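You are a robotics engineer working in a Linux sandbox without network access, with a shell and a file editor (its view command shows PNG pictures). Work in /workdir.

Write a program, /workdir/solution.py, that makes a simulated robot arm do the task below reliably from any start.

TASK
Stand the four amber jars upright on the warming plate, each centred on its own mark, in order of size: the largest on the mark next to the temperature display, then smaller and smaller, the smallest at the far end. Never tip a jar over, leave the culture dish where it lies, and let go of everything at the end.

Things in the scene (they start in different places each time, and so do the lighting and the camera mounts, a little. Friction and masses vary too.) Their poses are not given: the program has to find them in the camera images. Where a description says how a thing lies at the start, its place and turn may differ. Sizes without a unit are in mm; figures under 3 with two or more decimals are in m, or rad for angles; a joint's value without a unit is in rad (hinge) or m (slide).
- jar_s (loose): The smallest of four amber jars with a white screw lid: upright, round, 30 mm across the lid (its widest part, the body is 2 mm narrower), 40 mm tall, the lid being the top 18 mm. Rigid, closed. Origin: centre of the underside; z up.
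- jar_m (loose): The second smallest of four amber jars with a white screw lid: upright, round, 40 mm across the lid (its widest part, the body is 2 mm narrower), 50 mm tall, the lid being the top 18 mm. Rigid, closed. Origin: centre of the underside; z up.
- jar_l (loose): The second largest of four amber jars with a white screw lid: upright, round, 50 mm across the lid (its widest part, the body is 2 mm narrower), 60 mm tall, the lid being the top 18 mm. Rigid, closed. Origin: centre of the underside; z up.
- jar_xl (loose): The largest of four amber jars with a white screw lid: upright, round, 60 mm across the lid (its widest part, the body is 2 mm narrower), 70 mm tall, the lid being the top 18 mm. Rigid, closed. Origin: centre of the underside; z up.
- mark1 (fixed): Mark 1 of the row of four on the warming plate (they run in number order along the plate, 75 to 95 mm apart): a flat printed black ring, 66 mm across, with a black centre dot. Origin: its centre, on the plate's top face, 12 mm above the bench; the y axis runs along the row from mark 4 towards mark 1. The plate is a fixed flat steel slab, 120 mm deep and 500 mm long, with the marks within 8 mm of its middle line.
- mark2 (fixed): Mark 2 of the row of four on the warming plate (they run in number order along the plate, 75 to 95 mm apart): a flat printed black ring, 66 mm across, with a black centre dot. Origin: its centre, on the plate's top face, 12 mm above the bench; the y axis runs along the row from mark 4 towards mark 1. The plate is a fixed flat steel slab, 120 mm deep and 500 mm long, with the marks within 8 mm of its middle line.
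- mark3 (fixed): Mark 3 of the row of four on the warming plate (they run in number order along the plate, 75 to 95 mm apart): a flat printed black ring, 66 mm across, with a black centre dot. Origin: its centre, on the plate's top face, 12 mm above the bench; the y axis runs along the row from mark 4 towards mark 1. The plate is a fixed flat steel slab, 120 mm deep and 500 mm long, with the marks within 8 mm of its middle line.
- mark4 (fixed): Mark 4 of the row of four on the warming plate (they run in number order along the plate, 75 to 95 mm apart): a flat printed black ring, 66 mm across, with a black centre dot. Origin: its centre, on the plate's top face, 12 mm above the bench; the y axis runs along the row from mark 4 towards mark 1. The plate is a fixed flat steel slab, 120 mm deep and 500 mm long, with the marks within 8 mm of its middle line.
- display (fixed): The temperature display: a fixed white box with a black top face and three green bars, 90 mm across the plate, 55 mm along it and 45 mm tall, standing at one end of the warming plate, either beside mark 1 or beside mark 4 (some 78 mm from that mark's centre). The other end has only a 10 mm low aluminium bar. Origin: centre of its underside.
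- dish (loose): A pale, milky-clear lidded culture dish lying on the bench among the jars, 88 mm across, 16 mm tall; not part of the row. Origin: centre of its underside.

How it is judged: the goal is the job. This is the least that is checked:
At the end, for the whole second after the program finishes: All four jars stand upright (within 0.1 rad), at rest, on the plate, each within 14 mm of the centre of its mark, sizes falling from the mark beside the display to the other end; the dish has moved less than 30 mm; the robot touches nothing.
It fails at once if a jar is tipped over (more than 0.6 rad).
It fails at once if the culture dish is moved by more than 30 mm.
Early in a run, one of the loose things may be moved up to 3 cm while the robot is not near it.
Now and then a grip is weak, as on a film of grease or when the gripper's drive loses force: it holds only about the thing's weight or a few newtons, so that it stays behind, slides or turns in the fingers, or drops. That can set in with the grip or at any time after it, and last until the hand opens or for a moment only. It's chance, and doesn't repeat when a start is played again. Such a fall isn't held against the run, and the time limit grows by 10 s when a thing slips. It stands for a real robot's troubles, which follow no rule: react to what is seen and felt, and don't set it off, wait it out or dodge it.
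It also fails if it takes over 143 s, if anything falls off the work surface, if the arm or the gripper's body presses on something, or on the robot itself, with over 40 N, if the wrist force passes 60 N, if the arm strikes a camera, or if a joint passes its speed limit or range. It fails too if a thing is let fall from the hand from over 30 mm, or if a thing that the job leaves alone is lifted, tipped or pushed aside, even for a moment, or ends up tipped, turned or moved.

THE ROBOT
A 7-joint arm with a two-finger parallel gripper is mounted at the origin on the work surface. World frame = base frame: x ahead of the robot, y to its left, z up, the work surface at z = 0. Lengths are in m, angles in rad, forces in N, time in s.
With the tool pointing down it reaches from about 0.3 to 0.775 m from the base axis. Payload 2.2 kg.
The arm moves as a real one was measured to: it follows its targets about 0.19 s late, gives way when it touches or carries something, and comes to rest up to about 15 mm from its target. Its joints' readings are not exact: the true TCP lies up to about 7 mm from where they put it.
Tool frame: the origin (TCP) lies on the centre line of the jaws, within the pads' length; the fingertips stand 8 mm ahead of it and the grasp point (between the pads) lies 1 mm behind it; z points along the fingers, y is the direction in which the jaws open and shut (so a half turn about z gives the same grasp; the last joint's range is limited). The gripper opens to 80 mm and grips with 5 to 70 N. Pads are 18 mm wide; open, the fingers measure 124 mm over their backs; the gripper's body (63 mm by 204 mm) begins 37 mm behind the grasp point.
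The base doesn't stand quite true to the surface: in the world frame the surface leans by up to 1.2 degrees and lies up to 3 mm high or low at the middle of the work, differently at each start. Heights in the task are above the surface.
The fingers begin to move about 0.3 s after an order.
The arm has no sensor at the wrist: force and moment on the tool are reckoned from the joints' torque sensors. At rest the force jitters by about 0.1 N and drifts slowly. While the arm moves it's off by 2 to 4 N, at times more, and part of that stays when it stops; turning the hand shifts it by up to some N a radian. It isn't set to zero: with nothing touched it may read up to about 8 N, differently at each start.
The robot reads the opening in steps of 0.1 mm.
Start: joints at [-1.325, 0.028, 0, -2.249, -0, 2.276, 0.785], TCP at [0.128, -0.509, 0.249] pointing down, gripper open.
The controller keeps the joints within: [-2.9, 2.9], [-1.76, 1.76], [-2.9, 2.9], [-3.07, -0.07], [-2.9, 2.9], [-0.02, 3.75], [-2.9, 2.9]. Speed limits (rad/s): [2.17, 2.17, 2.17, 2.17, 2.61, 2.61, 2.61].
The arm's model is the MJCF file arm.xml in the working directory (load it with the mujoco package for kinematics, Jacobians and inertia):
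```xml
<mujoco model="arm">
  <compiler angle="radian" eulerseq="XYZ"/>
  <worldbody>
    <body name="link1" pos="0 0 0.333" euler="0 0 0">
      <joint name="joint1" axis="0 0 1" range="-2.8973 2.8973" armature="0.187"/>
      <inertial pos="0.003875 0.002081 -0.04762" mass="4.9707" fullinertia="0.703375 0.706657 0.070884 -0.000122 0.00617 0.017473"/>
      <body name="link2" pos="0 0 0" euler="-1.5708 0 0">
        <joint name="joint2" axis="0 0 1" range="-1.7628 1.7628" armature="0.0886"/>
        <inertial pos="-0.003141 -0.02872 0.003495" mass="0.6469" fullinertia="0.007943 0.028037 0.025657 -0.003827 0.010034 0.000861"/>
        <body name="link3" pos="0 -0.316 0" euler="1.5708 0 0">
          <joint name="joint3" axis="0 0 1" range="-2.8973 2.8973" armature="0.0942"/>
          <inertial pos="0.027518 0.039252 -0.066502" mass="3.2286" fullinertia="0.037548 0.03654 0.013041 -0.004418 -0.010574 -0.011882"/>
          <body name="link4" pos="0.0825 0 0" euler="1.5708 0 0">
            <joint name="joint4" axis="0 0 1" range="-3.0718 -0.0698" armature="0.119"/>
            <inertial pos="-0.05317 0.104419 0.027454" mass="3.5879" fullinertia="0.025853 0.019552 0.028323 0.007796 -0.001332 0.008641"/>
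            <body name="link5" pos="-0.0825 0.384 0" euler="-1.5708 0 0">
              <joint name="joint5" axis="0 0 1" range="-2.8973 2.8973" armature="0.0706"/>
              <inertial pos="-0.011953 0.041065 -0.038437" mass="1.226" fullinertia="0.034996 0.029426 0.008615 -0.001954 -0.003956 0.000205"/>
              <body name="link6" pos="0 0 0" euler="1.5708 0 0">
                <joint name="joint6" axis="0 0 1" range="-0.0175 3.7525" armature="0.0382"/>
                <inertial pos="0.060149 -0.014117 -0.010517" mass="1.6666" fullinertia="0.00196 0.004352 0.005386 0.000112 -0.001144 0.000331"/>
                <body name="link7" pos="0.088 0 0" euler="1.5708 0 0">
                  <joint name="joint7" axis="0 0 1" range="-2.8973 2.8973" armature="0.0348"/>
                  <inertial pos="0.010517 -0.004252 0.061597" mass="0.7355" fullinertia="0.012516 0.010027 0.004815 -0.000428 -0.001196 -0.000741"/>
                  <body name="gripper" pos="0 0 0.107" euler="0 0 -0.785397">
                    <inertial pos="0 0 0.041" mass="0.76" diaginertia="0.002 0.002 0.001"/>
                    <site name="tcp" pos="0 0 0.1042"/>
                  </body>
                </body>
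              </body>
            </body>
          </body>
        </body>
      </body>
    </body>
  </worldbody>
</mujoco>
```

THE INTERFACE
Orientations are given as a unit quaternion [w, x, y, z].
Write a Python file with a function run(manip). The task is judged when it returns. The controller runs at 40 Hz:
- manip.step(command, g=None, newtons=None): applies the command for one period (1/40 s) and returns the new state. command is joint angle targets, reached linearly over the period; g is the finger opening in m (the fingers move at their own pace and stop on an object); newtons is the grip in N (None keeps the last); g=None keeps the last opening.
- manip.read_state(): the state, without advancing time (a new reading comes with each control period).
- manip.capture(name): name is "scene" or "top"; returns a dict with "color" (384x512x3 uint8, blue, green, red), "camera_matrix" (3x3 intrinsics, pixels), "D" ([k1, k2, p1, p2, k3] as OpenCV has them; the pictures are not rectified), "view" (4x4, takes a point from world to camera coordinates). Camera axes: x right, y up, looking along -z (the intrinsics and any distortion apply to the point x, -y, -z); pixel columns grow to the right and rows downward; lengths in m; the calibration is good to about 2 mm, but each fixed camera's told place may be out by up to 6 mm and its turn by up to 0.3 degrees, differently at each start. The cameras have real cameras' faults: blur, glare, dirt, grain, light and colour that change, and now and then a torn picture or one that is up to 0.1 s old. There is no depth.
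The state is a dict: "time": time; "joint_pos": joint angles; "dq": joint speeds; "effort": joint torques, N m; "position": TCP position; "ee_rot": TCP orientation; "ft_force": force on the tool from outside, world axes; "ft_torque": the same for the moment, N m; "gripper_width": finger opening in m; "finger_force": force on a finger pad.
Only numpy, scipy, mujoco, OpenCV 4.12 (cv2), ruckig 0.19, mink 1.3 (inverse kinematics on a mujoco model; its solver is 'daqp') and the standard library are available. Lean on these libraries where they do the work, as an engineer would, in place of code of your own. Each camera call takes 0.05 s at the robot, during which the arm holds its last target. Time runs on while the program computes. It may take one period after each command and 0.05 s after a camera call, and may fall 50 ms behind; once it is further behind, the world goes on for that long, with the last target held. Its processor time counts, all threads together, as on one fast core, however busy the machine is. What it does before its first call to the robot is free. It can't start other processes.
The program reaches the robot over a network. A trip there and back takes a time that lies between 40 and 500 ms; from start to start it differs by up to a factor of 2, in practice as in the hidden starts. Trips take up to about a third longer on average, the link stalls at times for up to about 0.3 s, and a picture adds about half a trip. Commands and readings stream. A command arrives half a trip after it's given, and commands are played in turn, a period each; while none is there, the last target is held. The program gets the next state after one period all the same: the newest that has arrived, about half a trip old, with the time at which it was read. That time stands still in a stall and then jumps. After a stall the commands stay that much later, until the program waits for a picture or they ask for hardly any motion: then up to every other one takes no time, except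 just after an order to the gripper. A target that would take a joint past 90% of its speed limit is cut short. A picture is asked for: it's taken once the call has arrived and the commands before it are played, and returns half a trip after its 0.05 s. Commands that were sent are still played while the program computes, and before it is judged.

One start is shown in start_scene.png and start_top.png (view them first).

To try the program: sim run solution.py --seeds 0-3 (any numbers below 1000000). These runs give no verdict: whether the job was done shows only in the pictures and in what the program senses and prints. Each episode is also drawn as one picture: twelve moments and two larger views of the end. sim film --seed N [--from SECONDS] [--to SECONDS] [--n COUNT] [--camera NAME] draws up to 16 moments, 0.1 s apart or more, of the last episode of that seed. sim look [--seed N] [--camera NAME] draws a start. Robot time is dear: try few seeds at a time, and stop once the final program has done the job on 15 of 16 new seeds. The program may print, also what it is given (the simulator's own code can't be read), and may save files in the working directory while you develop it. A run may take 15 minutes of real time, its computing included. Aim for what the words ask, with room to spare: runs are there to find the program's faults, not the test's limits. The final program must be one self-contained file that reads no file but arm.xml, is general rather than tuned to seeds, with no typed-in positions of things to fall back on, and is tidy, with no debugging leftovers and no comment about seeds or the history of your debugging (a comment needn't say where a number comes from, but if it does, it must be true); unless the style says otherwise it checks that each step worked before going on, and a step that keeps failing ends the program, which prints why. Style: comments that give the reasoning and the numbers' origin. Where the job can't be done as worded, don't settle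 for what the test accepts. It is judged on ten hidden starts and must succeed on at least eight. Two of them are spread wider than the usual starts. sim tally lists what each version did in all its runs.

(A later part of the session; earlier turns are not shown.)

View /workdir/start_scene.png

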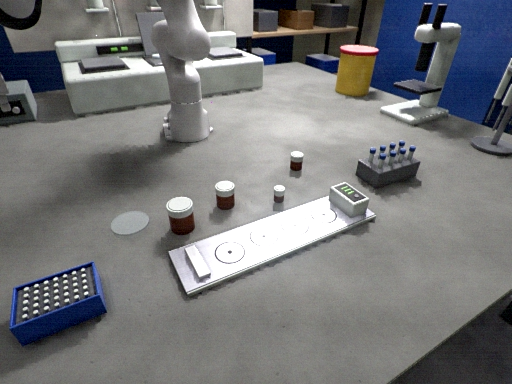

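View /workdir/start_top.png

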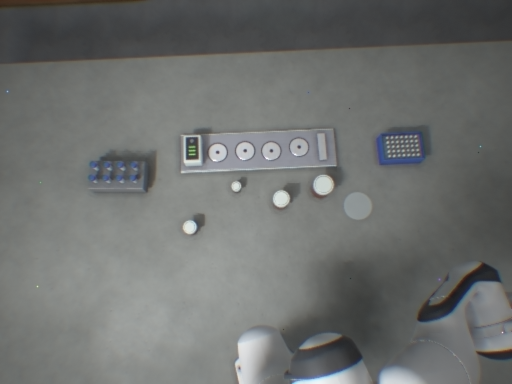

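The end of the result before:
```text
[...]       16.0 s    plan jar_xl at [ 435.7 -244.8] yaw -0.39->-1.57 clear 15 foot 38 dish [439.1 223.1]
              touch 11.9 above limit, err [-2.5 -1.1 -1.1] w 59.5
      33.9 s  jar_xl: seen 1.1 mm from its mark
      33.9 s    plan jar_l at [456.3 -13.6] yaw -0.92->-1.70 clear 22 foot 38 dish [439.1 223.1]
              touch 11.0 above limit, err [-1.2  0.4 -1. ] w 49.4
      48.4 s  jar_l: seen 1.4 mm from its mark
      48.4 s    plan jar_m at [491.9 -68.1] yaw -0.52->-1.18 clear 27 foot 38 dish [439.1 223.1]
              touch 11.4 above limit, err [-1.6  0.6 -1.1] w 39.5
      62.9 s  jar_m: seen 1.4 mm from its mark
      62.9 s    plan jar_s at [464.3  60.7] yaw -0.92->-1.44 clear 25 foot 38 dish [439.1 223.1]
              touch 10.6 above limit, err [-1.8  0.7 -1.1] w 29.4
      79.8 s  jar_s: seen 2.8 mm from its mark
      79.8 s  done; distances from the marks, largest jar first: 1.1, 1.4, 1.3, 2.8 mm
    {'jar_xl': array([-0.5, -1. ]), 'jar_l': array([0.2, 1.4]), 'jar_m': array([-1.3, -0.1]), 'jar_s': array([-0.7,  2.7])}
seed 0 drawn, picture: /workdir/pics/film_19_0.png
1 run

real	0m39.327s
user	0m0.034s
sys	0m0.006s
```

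View /workdir/pics/film_19_0.png

```bash
cd /workdir; cat > lg.py <<'E'
import pickle,sys,numpy as np
np.set_printoptions(linewidth=200,suppress=True,precision=1)
log,_=pickle.load(open(f'data/run{sys.argv[1]}.pkl','rb'))
a,b,n=float(sys.argv[2]),float(sys.argv[3]),int(sys.argv[4])
for s,p,tr,e,o in log[::n]:
    if a<=s['time']<=b: print('%.2f'%s['time'],p[:3]*1e3,'%.2f'%p[3],'e',e*1e3,'tr',tr[:3]*1e3,'F',s['ft_force'],'w %.1f f %.1f'%(s['gripper_width']*1e3,s['finger_force']))
E
python lg.py 0 17 31.5 5
```

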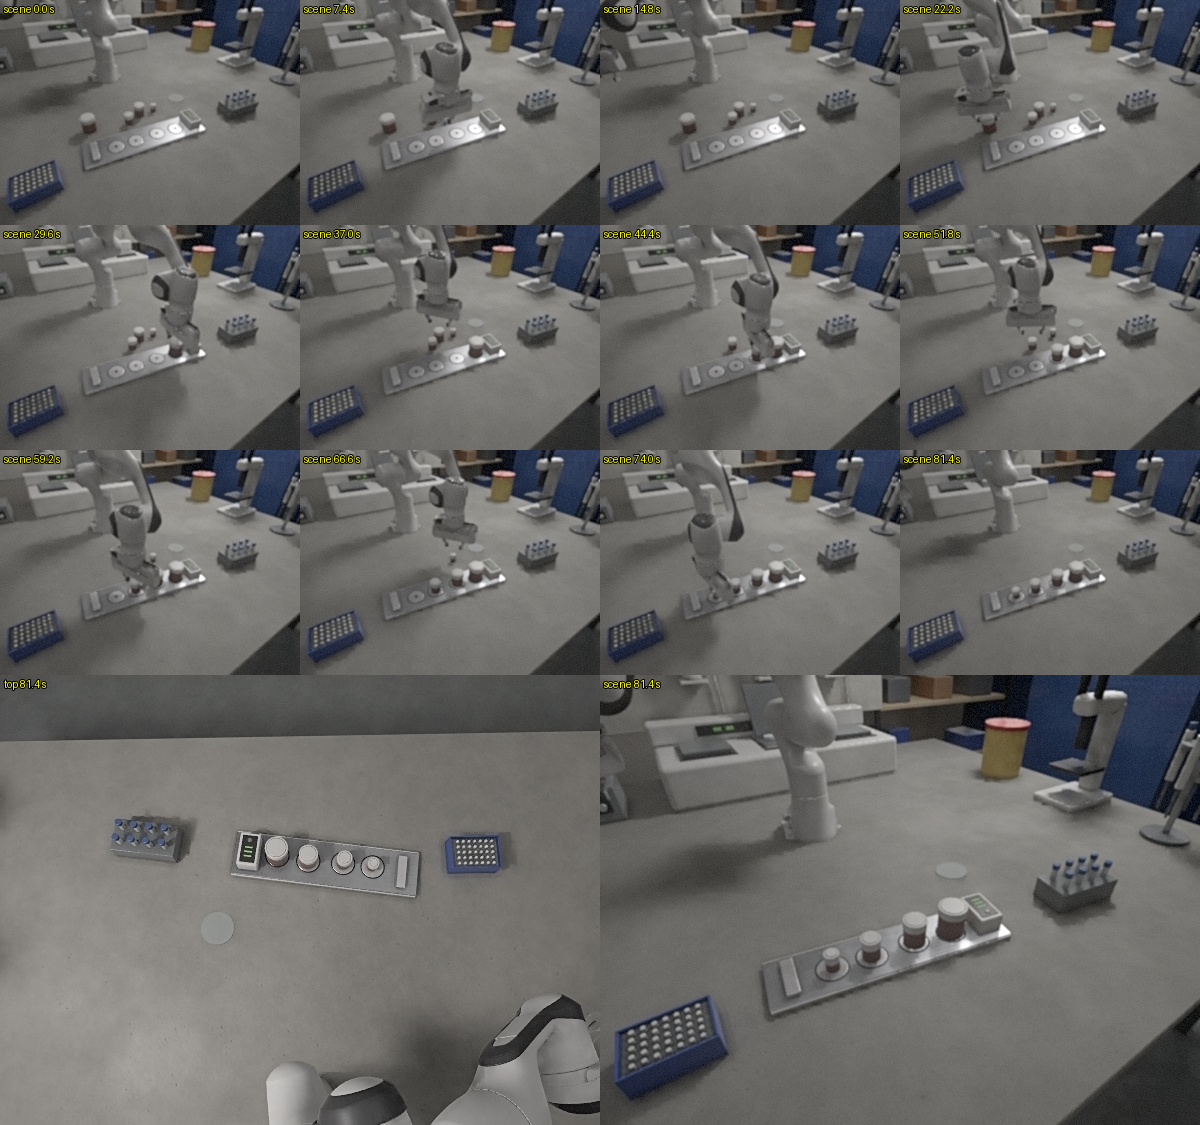

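```text
17.09 [ 306.8 -411.7  188.9] -0.73 e [ 75.2  53.9 -28.1   0.9   0.5 146.8] tr [-0. -0.  0.] F [-1.7  2.4 -4.4] w 80.1 f 0.0
17.22 [ 350.4 -370.9  171.6] -0.63 e [ 68.8  63.8 -27.8   0.2   0.2 149.5] tr [-0. -0.  0.] F [-1.5  1.6 -5.2] w 80.1 f 0.0
17.35 [ 386.4 -328.8  155.4] -0.55 e [ 54.   65.1 -24.9  -0.1   0.  135.9] tr [-0. -0.  0.] F [-0.4  1.6 -4.6] w 80.1 f 0.0
17.47 [ 411.5 -292.8  142.5] -0.48 e [ 40.9  61.7 -21.7  -0.2   0.1 119.3] tr [-0. -0.  0.] F [-1.7 -0.2 -6.8] w 80.1 f 0.0
17.60 [ 427.  -266.5  133.5] -0.43 e [ 22.7  43.9 -14.6  -0.2   0.1  81.3] tr [-0. -0.  0.] F [-2.2  3.5 -8.2] w 80.1 f 0.0
17.72 [ 435.  -251.3  128.4] -0.40 e [11.9 28.6 -9.3 -0.1  0.2 52.8] tr [-0. -0.  0.] F [-1.5  5.3 -5.8] w 80.1 f 0.0
17.84 [ 437.4 -246.6  126.8] -0.39 e [ 2.9 11.5 -3.9  0.1  0.5 22.3] tr [-0. -0.  0.] F [-2.3  4.3 -6. ] w 80.1 f 0.0
17.97 [ 437.6 -246.3  126.7] -0.39 e [-1.7  1.1 -0.9  0.3  0.9  4.8] tr [-0. -0.  0.] F [-0.6  2.1 -5.2] w 80.1 f 0.0
18.09 [ 437.6 -246.3  126.7] -0.39 e [-2.3 -0.3 -0.6  0.5  1.3  2.5] tr [-0. -0.  0.] F [-0.7  1.3 -4.1] w 80.1 f 0.0
18.22 [ 437.6 -246.3  126.7] -0.39 e [-2.3 -0.4 -0.6  0.5  1.3  2.8] tr [-0. -0.  0.] F [-0.7  1.3 -4.5] w 80.1 f 0.0
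18.34 [ 437.6 -246.3  126.7] -0.39 e [-2.3 -0.7 -0.5  0.4  1.2  2.7] tr [-0.6 -0.1 -0.1] F [-0.5  0.6 -4.8] w 80.1 f 0.0
18.47 [ 437.6 -246.3  126.7] -0.39 e [-2.3 -1.  -0.4  0.3  1.   2.4] tr [-1.2 -0.3 -0.2] F [-0.3  0.6 -4.3] w 80.1 f 0.0
18.59 [ 437.6 -246.3  126.7] -0.39 e [-2.1 -1.1 -0.1  0.2  0.7  2.4] tr [-1.7 -0.6 -0.3] F [-0.3  0.7 -4. ] w 80.1 f 0.0
18.72 [ 437.6 -246.3  126.7] -0.39 e [-1.8 -1.3  0.1 -0.   0.4  2.4] tr [-2.2 -0.9 -0.3] F [-0.9  0.9 -4.3] w 80.1 f 0.0
18.84 [ 437.6 -246.3  126.7] -0.39 e [-1.5 -1.4  0.3 -0.2  0.1  2.4] tr [-2.6 -1.2 -0.3] F [-0.7  1.1 -4.8] w 80.1 f 0.0
18.97 [ 437.6 -246.3  126.7] -0.39 e [-1.4 -1.5  0.5 -0.3 -0.1  2.4] tr [-3.  -1.6 -0.2] F [-0.2  0.7 -4.6] w 80.1 f 0.0
19.10 [ 437.6 -246.3  126.7] -0.39 e [-1.3 -1.6  0.6 -0.3 -0.2  2.4] tr [-3.3 -2.  -0. ] F [ 0.1  0.6 -4.6] w 80.1 f 0.0
19.22 [ 437.6 -246.3  126.7] -0.39 e [-1.2 -1.6  0.6 -0.4 -0.2  2.4] tr [-3.6 -2.4  0.1] F [ 0.1  0.9 -4.7] w 80.1 f 0.0
19.35 [ 437.6 -246.3  126.7] -0.39 e [-1.2 -1.6  0.6 -0.4 -0.3  2.4] tr [-3.9 -2.8  0.3] F [-0.1  0.8 -4.8] w 80.1 f 0.0
19.59 [ 437.6 -246.3  126.4] -0.39 e [-1.  -1.2  0.3 -0.2 -0.4  3.2] tr [-4.2 -3.1  0.3] F [ 0.6  1.7 -4.7] w 80.1 f 0.0
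19.72 [ 437.6 -246.3  123. ] -0.39 e [-0.9 -1.1 -3.  -0.1 -0.3  3.5] tr [-4.4 -3.4  0.2] F [ 0.6  1.7 -4.2] w 80.1 f 0.0
19.85 [ 437.6 -246.3  116.1] -0.39 e [-0.4 -1.1 -7.9  0.3  0.3  3.8] tr [-4.6 -3.7  0.2] F [-0.3  1.8 -3.9] w 80.1 f 0.0
19.98 [ 437.6 -246.3  108.6] -0.39 e [ 0.1 -1.2 -8.6  0.5  0.5  4.2] tr [-4.7 -4.   0.2] F [-1.4  2.4 -3.4] w 80.1 f 0.0
20.09 [ 437.6 -246.3  101.1] -0.39 e [ 0.4 -1.2 -8.6  0.4  0.1  4.4] tr [-4.7 -4.3  0.2] F [-1.   4.8 -4.3] w 80.1 f 0.0
20.23 [ 437.6 -246.3   93.6] -0.39 e [ 0.7 -1.3 -8.   0.4  0.   4.6] tr [-4.5 -4.6  0.1] F [-2.3  2.7 -5.1] w 80.1 f 0.0
20.34 [ 437.6 -246.3   86.1] -0.39 e [ 1.1 -1.4 -8.6  0.5  0.1  4.7] tr [-4.3 -4.9  0.1] F [-1.8  1.4 -4.8] w 80.1 f 0.0
20.47 [ 437.6 -246.3   78.6] -0.39 e [ 1.3 -1.5 -8.7  0.6  0.2  4.7] tr [-4.  -5.3  0.1] F [ 0.1  1.8 -5.5] w 80.1 f 0.0
20.59 [ 437.6 -246.3   71.1] -0.39 e [ 1.1 -1.4 -9.   0.6  0.2  4.7] tr [-3.7 -5.7  0.1] F [-0.3  3.  -5.3] w 80.1 f 0.0
20.72 [ 437.6 -246.3   64.3] -0.39 e [ 0.5 -1.1 -8.4  0.7  0.2  4.7] tr [-3.5 -6.   0.1] F [-0.2  3.5 -5.2] w 80.1 f 0.0
20.84 [ 437.6 -246.3   61. ] -0.39 e [ 0.  -0.8 -4.4  0.6  0.   4.7] tr [-3.4 -6.2  0.1] F [-2.   1.9 -4.4] w 80.1 f 0.0
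20.97 [ 437.6 -246.3   60.7] -0.39 e [-0.3 -0.6 -0.5  0.4 -0.3  4.7] tr [-3.4 -6.4  0.1] F [-2.6  2.8 -5.8] w 80.1 f 0.0
21.10 [ 437.6 -246.3   60.7] -0.39 e [-0.8 -0.3 -0.4  0.8  0.4  4.7] tr [-3.6 -6.5  0. ] F [-2.9  2.8 -5. ] w 80.1 f 0.0
21.22 [ 437.6 -246.3   60.7] -0.39 e [-1.1 -0.2 -0.6  1.1  0.8  4.7] tr [-3.7 -6.6  0. ] F [-2.9  2.8 -5. ] w 80.1 f 0.0
21.34 [ 437.6 -246.3   60.7] -0.39 e [-1.  -0.1 -0.6  1.1  0.8  4.4] tr [-3.7 -6.6  0. ] F [-3.1  3.  -5. ] w 80.1 f 0.0
21.47 [ 437.6 -246.3   60.7] -0.39 e [-1.  -0.1 -0.6  1.1  0.8  4.1] tr [-3.7 -6.6  0. ] F [-3.1  3.2 -5.2] w 80.1 f 0.0
21.59 [ 437.6 -246.3   60.7] -0.39 e [-1.  -0.  -0.6  1.1  0.8  4. ] tr [-3.7 -6.6  0. ] F [-2.9  3.2 -5.4] w 76.6 f 0.0
21.73 [ 437.6 -246.3   60.7] -0.39 e [-1.  -0.  -0.6  1.1  0.8  4. ] tr [-3.7 -6.6  0. ] F [-2.9  3.3 -5.2] w 64.2 f 0.0
21.84 [ 437.6 -246.3   60.7] -0.39 e [-1.   0.  -0.6  1.1  0.9  4. ] tr [-3.7 -6.6  0. ] F [-2.7  3.5 -5. ] w 59.5 f 30.0
21.97 [ 437.6 -246.3   60.7] -0.39 e [-1.   0.1 -0.6  1.1  0.9  4. ] tr [-3.7 -6.6  0. ] F [-2.7  3.5 -4.9] w 59.5 f 30.0
22.09 [ 437.5 -246.3   61.4] -0.39 e [-1.   0.   0.   1.1  0.9  4. ] tr [-3.3 -5.8  0. ] F [-2.8  3.6 -4.9] w 59.5 f 30.0
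22.15 [ 437.5 -246.4   65.8] -0.39 e [-1.   0.   4.5  1.1  0.9  4. ] tr [-2.8 -5.   0. ] F [-2.9  3.6 -5. ] w 59.5 f 30.0
22.15 [ 437.4 -246.4   74.7] -0.39 e [-1.1 -0.1 13.4  1.1  0.9  4. ] tr [-2.4 -4.3  0. ] F [-2.9  3.6 -5. ] w 59.5 f 30.0
22.47 [ 437.3 -246.5   84.7] -0.39 e [-2.   0.3 19.8  2.1  2.7  3.2] tr [-2.1 -3.7  0. ] F [-2.   3.9 -7.5] w 59.5 f 30.0
22.59 [ 437.2 -246.6   93.6] -0.39 e [-2.   0.2 24.8  0.6  0.   2.3] tr [-1.8 -3.2  0. ] F [-2.2  2.6 -8.7] w 59.5 f 30.0
22.72 [ 437.1 -246.6   98.1] -0.39 e [-1.9  0.  21.1 -0.2 -1.4  0.3] tr [-1.5 -2.7  0. ] F [ -0.9   1.9 -10.5] w 59.5 f 30.0
22.84 [ 437.1 -246.6   98.7] -0.39 e [-1.9  0.  12.  -0.4 -1.6 -2.5] tr [-1.3 -2.3  0. ] F [-2.   4.  -7.3] w 59.5 f 30.0
22.97 [ 437.1 -246.6   98.7] -0.39 e [-1.9 -0.   4.1 -0.3 -1.4 -5.2] tr [-1.1 -2.   0. ] F [-1.5  1.4 -7. ] w 59.5 f 30.0
23.09 [ 437.2 -246.6   98.7] -0.39 e [-1.6 -0.1  1.7 -0.3 -1.4 -6.9] tr [-1.  -1.7  0. ] F [-1.7  0.4 -6.8] w 59.5 f 30.0
23.23 [ 438.8 -246.1   98.7] -0.40 e [  0.7   0.1   2.1  -0.9  -2.5 -12. ] tr [-0.8 -1.5  0. ] F [-2.5  1.5 -7.2] w 59.5 f 30.0
23.34 [ 445.3 -243.9   98.8] -0.42 e [  7.2   2.2   2.3  -1.1  -2.7 -30.6] tr [-0.7 -1.3  0. ] F [-2.2  1.4 -7.3] w 59.5 f 30.0
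23.47 [ 457.  -239.3   99. ] -0.45 e [ 18.9   6.8   2.5  -1.1  -2.7 -66.2] tr [-0.6 -1.1  0. ] F [-2.4  1.4 -7.2] w 59.5 f 30.0
23.60 [ 472.8 -231.6   99.3] -0.50 e [  32.9   14.1    2.2   -0.6   -1.8 -112.4] tr [-0.5 -0.9  0. ] F [-2.8 -0.1 -8.3] w 59.5 f 30.0
23.72 [ 490.1 -220.7   99.6] -0.57 e [  41.9   22.3    1.7    0.    -0.8 -152.1] tr [-0.5 -0.8  0. ] F [-4.2  0.2 -7. ] w 59.5 f 30.0
23.81 [ 505.8 -207.7   99.9] -0.64 e [  47.3   31.     1.7    0.4   -0.3 -189.1] tr [-0.4 -0.7  0. ] F [-2.8  2.1 -7.5] w 59.5 f 30.0
23.97 [ 519.4 -193.2  100.2] -0.70 e [  38.9   33.9    1.8    0.5   -0.1 -182.4] tr [-0.3 -0.6  0. ] F [-4.4  2.5 -9.8] w 59.5 f 30.0
24.06 [ 531.2 -177.4  100.4] -0.77 e [  37.7   40.7    2.1    0.5   -0.2 -199.6] tr [-0.3 -0.5  0. ] F [-1.4  1.2 -9.6] w 59.5 f 30.0
24.06 [ 541.5 -160.4  100.7] -0.84 e [  48.    57.8    2.3    0.5   -0.2 -267.4] tr [-0.2 -0.4  0. ] F [-1.4  1.2 -9.6] w 59.5 f 30.0
24.34 [ 550.5 -142.3  100.9] -0.91 e [  25.6   43.4    2.2    0.2   -1.  -177.8] tr [-0.2 -0.4  0. ] F [ 0.1  0.3 -6.7] w 59.5 f 30.0
24.47 [ 558.6 -123.3  101.2] -0.98 e [  23.8   47.5    2.3    0.2   -1.2 -188.7] tr [-0.2 -0.3  0. ] F [-2.7  2.9 -7.6] w 59.5 f 30.0
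24.59 [ 566.  -103.5  101.4] -1.04 e [  23.4   53.4    2.4    0.    -1.6 -194.8] tr [-0.2 -0.3  0. ] F [-0.5  4.3 -6.3] w 59.5 f 30.0
24.72 [573.1 -83.  101.7] -1.11 e [  22.5   57.4    2.3    0.    -1.8 -195.8] tr [-0.1 -0.2  0. ] F [-2.6  2.3 -7.4] w 59.5 f 30.0
24.84 [580.2 -62.  101.9] -1.18 e [  21.5   59.1    2.3    0.1   -1.9 -196. ] tr [-0.1 -0.2  0. ] F [ 0.5  1.6 -7.4] w 59.5 f 30.0
24.97 [587.5 -40.5 102.2] -1.25 e [  21.3   59.8    2.3    0.1   -2.  -196.1] tr [-0.1 -0.2  0. ] F [ 1.1  1.9 -7.4] w 59.5 f 30.0
25.09 [595.4 -18.8 102.4] -1.31 e [  22.1   60.6    2.4    0.2   -2.2 -195.8] tr [-0.1 -0.2  0. ] F [ 0.8  3.1 -7.9] w 59.5 f 30.0
25.22 [604.2   3.1 102.7] -1.38 e [  23.9   61.4    2.4    0.2   -2.3 -195.3] tr [-0.1 -0.1  0. ] F [-0.2  3.1 -7.3] w 59.5 f 30.0
25.34 [613.8  24.3 103. ] -1.45 e [  26.2   61.4    2.5    0.3   -2.4 -193. ] tr [-0.1 -0.1  0. ] F [ 1.2  3.6 -8.6] w 59.5 f 30.0
25.48 [622.9  42.1 103.3] -1.50 e [  26.9   56.1    2.4    0.5   -2.4 -175.6] tr [-0.1 -0.1  0. ] F [ 0.4  2.3 -6.4] w 59.5 f 30.0
25.59 [630.   54.5 103.5] -1.54 e [  25.7   48.2    2.3    0.6   -2.3 -150.8] tr [-0.  -0.1  0. ] F [ 2.9  2.2 -7.3] w 59.5 f 30.0
25.72 [634.2  61.4 103.6] -1.56 e [  20.2   33.8    2.     0.7   -2.1 -106.7] tr [-0.  -0.1  0. ] F [ 0.7  3.3 -4.4] w 59.5 f 30.0
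25.84 [635.6  63.5 103.6] -1.57 e [ 12.4  18.2   1.8   0.9  -2.  -59.3] tr [-0.  -0.1  0. ] F [ 2.   3.5 -7.7] w 59.5 f 30.0
25.97 [635.6  63.6 103.6] -1.57 e [  5.7   6.7   1.8   1.   -2.2 -22.5] tr [-0.  -0.1  0. ] F [ 3.4  1.7 -5.7] w 59.5 f 30.0
26.10 [635.6  63.6 103.6] -1.57 e [ 1.9  0.6  1.8  1.1 -2.7 -1.5] tr [-0. -0.  0.] F [ 3.4  2.9 -5.4] w 59.5 f 30.0
26.22 [635.6  63.6 103.6] -1.57 e [ 1.3 -0.4  1.8  1.2 -3.1  3. ] tr [-0. -0.  0.] F [ 2.5  1.7 -6.6] w 59.5 f 30.0
26.34 [635.6  63.6 101.9] -1.57 e [ 1.4 -0.5  0.1  1.2 -3.3  3. ] tr [ 0.3 -0.1  0. ] F [ 2.7  1.6 -6.9] w 59.5 f 30.0
26.48 [635.6  63.6  98.3] -1.57 e [ 1.4 -0.6 -3.5  1.2 -3.4  2.9] tr [ 0.7 -0.3  0. ] F [ 2.5  1.4 -6.7] w 59.5 f 30.0
26.59 [635.6  63.6  94.5] -1.57 e [ 1.5 -0.7 -6.7  1.3 -4.1  2.8] tr [ 1.  -0.4  0. ] F [ 2.2  1.1 -6.3] w 59.5 f 30.0
26.72 [635.6  63.6  90.8] -1.57 e [ 1.7 -0.6 -7.3  1.4 -5.5  2.8] tr [ 1.4 -0.6  0. ] F [ 2.5  2.  -6.9] w 59.5 f 30.0
26.84 [635.6  63.6  87. ] -1.57 e [ 1.3 -0.7 -6.8  1.2 -3.4  2.8] tr [ 1.8 -0.7  0. ] F [ 3.1  1.  -6.3] w 59.5 f 30.0
26.92 [635.6  63.6  83.3] -1.57 e [ 1.1 -0.7 -8.1  1.1 -2.7  2.8] tr [ 2.  -0.9  0. ] F [ 2.5  1.4 -6.9] w 59.5 f 30.0
26.92 [635.6  63.6  79.5] -1.57 e [  1.1  -0.7 -11.9   1.1  -2.7   2.8] tr [ 2.  -0.9  0. ] F [ 2.5  1.4 -6.9] w 59.5 f 30.0
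27.22 [635.6  63.6  75.8] -1.57 e [ 0.2 -0.8 -6.9  0.9  0.4  2.8] tr [ 2.1 -1.   0. ] F [ 3.5  4.3 -7. ] w 59.5 f 30.0
27.34 [635.6  63.6  72. ] -1.57 e [-0.1 -0.8 -7.3  0.8  0.8  2.8] tr [ 2.1 -1.2  0. ] F [ 4.2  3.7 -7.8] w 59.5 f 30.0
27.48 [635.6  63.6  68.3] -1.57 e [-0.9 -0.9 -9.6  0.6  3.4  2.7] tr [ 2.  -1.4  0. ] F [ 3.3  3.6 -3.7] w 59.5 f 30.0
27.59 [635.6  63.6  65.8] -1.57 e [ -1.5  -1.  -11.9   0.4   5.2   2.7] tr [ 1.7 -1.6  0. ] F [ 2.5  3.6 -1.4] w 59.5 f 30.0
27.72 [635.6  63.6  65.6] -1.57 e [ -2.   -1.  -12.    0.1   7.6   2.7] tr [ 1.3 -1.9  0. ] F [ 1.9  3.3 -0.2] w 59.5 f 30.0
27.84 [635.6  63.6  65.6] -1.57 e [ -2.4  -1.1 -11.9  -0.1   9.7   2.7] tr [ 1. -2.  0.] F [0.9 3.1 0.7] w 59.5 f 30.0
27.97 [635.6  63.6  65.6] -1.57 e [ -2.5  -1.1 -11.9  -0.1  10.    2.7] tr [ 1. -2.  0.] F [0.7 3.2 0.2] w 59.5 f 30.0
28.09 [635.6  63.6  65.7] -1.57 e [ -2.5  -1.1 -11.8  -0.1  10.    2.7] tr [ 0.6 -2.2  0. ] F [0.7 3.2 0.6] w 59.5 f 30.0
28.22 [635.6  63.6  68. ] -1.57 e [-2.5 -1.1 -9.5 -0.1 10.   2.7] tr [ 0.  -2.5  0. ] F [0.6 3.2 0.7] w 59.5 f 30.0
28.34 [635.6  63.6  71.7] -1.57 e [-2.5 -1.1 -5.8 -0.1 10.   2.7] tr [-0.6 -2.7  0. ] F [0.8 3.3 0.6] w 59.5 f 30.0
28.42 [635.6  63.6  75.2] -1.57 e [-2.5 -1.1 -2.4 -0.1 10.   2.7] tr [-1.1 -3.   0. ] F [ 2.7  4.1 -3. ] w 59.5 f 30.0
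28.42 [635.6  63.6  76.5] -1.57 e [-2.5 -1.1 -1.1 -0.1 10.   2.7] tr [-1.1 -3.   0. ] F [ 2.7  4.1 -3. ] w 59.5 f 30.0
28.73 [635.6  63.6  76.5] -1.57 e [-0.3 -0.9 -1.5  1.  -1.   2.7] tr [-1.1 -3.   0. ] F [ 5.1  4.7 -5.5] w 59.5 f 30.0
28.84 [635.6  63.6  76.5] -1.57 e [-0.1 -0.8 -1.5  1.1 -2.1  2.7] tr [-1.1 -3.   0. ] F [ 4.9  5.3 -5.4] w 59.5 f 30.0
28.97 [635.6  63.6  76.5] -1.57 e [-0.  -0.8 -1.5  1.2 -2.2  2.7] tr [-1.1 -3.   0. ] F [ 4.9  5.  -5.1] w 59.5 f 30.0
29.09 [635.6  63.6  76.5] -1.57 e [-0.  -0.8 -1.5  1.2 -2.3  2.7] tr [-1.1 -3.   0. ] F [ 4.8  5.  -5.2] w 59.5 f 30.0
29.22 [635.6  63.6  76.5] -1.57 e [-0.  -0.8 -1.5  1.2 -2.2  2.7] tr [-1.1 -3.   0. ] F [ 4.9  5.  -5.4] w 59.5 f 30.0
29.34 [635.6  63.6  76.5] -1.57 e [ 0.6 -0.8 -1.2  1.5 -5.4  2.7] tr [-1.1 -3.   0. ] F [ 4.2  5.  -5.8] w 66.4 f 0.0
29.47 [635.6  63.6  76.5] -1.57 e [ 1.  -0.7 -1.   1.7 -7.1  2.7] tr [-1.1 -3.   0. ] F [ 4.5  4.8 -6.3] w 77.6 f 0.0
29.59 [635.6  63.6  76.9] -1.57 e [ 1.1 -0.7 -0.7  1.7 -7.4  2.7] tr [-0.9 -3.1  0. ] F [ 4.1  4.8 -6.4] w 79.8 f 0.0
29.72 [635.6  63.6  80.3] -1.57 e [ 1.1 -0.7  2.8  1.7 -7.5  2.7] tr [-0.6 -3.3  0. ] F [ 4.3  4.7 -6.5] w 79.9 f 0.0
29.84 [635.6  63.6  89.4] -1.57 e [ 1.1 -0.7 11.8  1.7 -7.4  2.7] tr [-0.4 -3.5  0. ] F [ 4.3  4.7 -6.5] w 80.1 f 0.0
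29.97 [635.6  63.6 101.5] -1.57 e [ 0.6 -0.8 21.8  1.5 -5.8  2.7] tr [-0.1 -3.7  0. ] F [ 3.2  4.8 -7. ] w 80.1 f 0.0
30.09 [635.6  63.6 114. ] -1.57 e [-0.4 -0.9 25.6  1.3 -3.6  2.7] tr [-0.1 -3.9  0. ] F [ 3.5  2.8 -7.3] w 80.1 f 0.0
30.15 [635.6  63.6 124.8] -1.57 e [-0.9 -0.9 30.4  1.1 -2.4  2.7] tr [-0.2 -4.   0. ] F [ 3.9  4.2 -6.4] w 80.1 f 0.0
30.34 [635.6  63.6 130.5] -1.57 e [-1.8 -1.  15.5  0.7  0.9  2.8] tr [-0.2 -4.   0. ] F [ 4.5  3.3 -7.5] w 80.1 f 0.0
30.47 [635.6  63.6 131.6] -1.57 e [-1.7 -1.   6.   0.6  2.3  2.8] tr [-0.7 -4.3  0. ] F [ 5.2  2.7 -6.3] w 80.1 f 0.0
30.59 [635.6  63.3 131.7] -1.57 e [-1.2 -1.3  0.8  0.6  2.1  2.3] tr [-0.8 -4.   0. ] F [ 4.   3.2 -6.1] w 80.1 f 0.0
30.72 [635.4  57.1 132.4] -1.58 e [-1.1 -7.4  1.3  0.7  1.  -7.3] tr [-0.7 -3.4  0. ] F [ 4.2  3.2 -6. ] w 80.1 f 0.0
30.84 [634.4  37.4 135. ] -1.61 e [ -1.6 -27.2   4.2   0.8  -0.  -38.2] tr [-0.6 -3.   0. ] F [ 4.3  3.3 -5.3] w 80.1 f 0.0
30.98 [631.1   2.7 139.4] -1.67 e [ -5.2 -58.8   8.3   0.8   0.1 -87.9] tr [-0.5 -2.5  0. ] F [ 3.6  4.8 -5.9] w 80.1 f 0.0
31.09 [623.1 -46.2 145.8] -1.74 e [ -13.1  -92.6   13.1    0.8    0.1 -142.6] tr [-0.4 -2.2  0. ] F [ 2.3  6.3 -5.3] w 80.1 f 0.0
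31.22 [ 607.8 -105.8  153.8] -1.84 e [ -26.6 -120.1   17.2    0.8   -0.1 -190.7] tr [-0.4 -1.9  0. ] F [ 4.6  4.6 -7.9] w 80.1 f 0.0
31.34 [ 585.2 -166.7  162.4] -1.95 e [ -43.6 -135.3   19.9    0.7   -0.  -223.5] tr [-0.3 -1.6  0. ] F [ 3.2  4.5 -5.4] w 80.1 f 0.0
31.48 [ 556.5 -224.2  171. ] -2.05 e [ -59.1 -131.    20.2    0.7    0.1 -228.6] tr [-0.3 -1.4  0. ] F [ 5.8  3.2 -6.5] w 80.1 f 0.0
```

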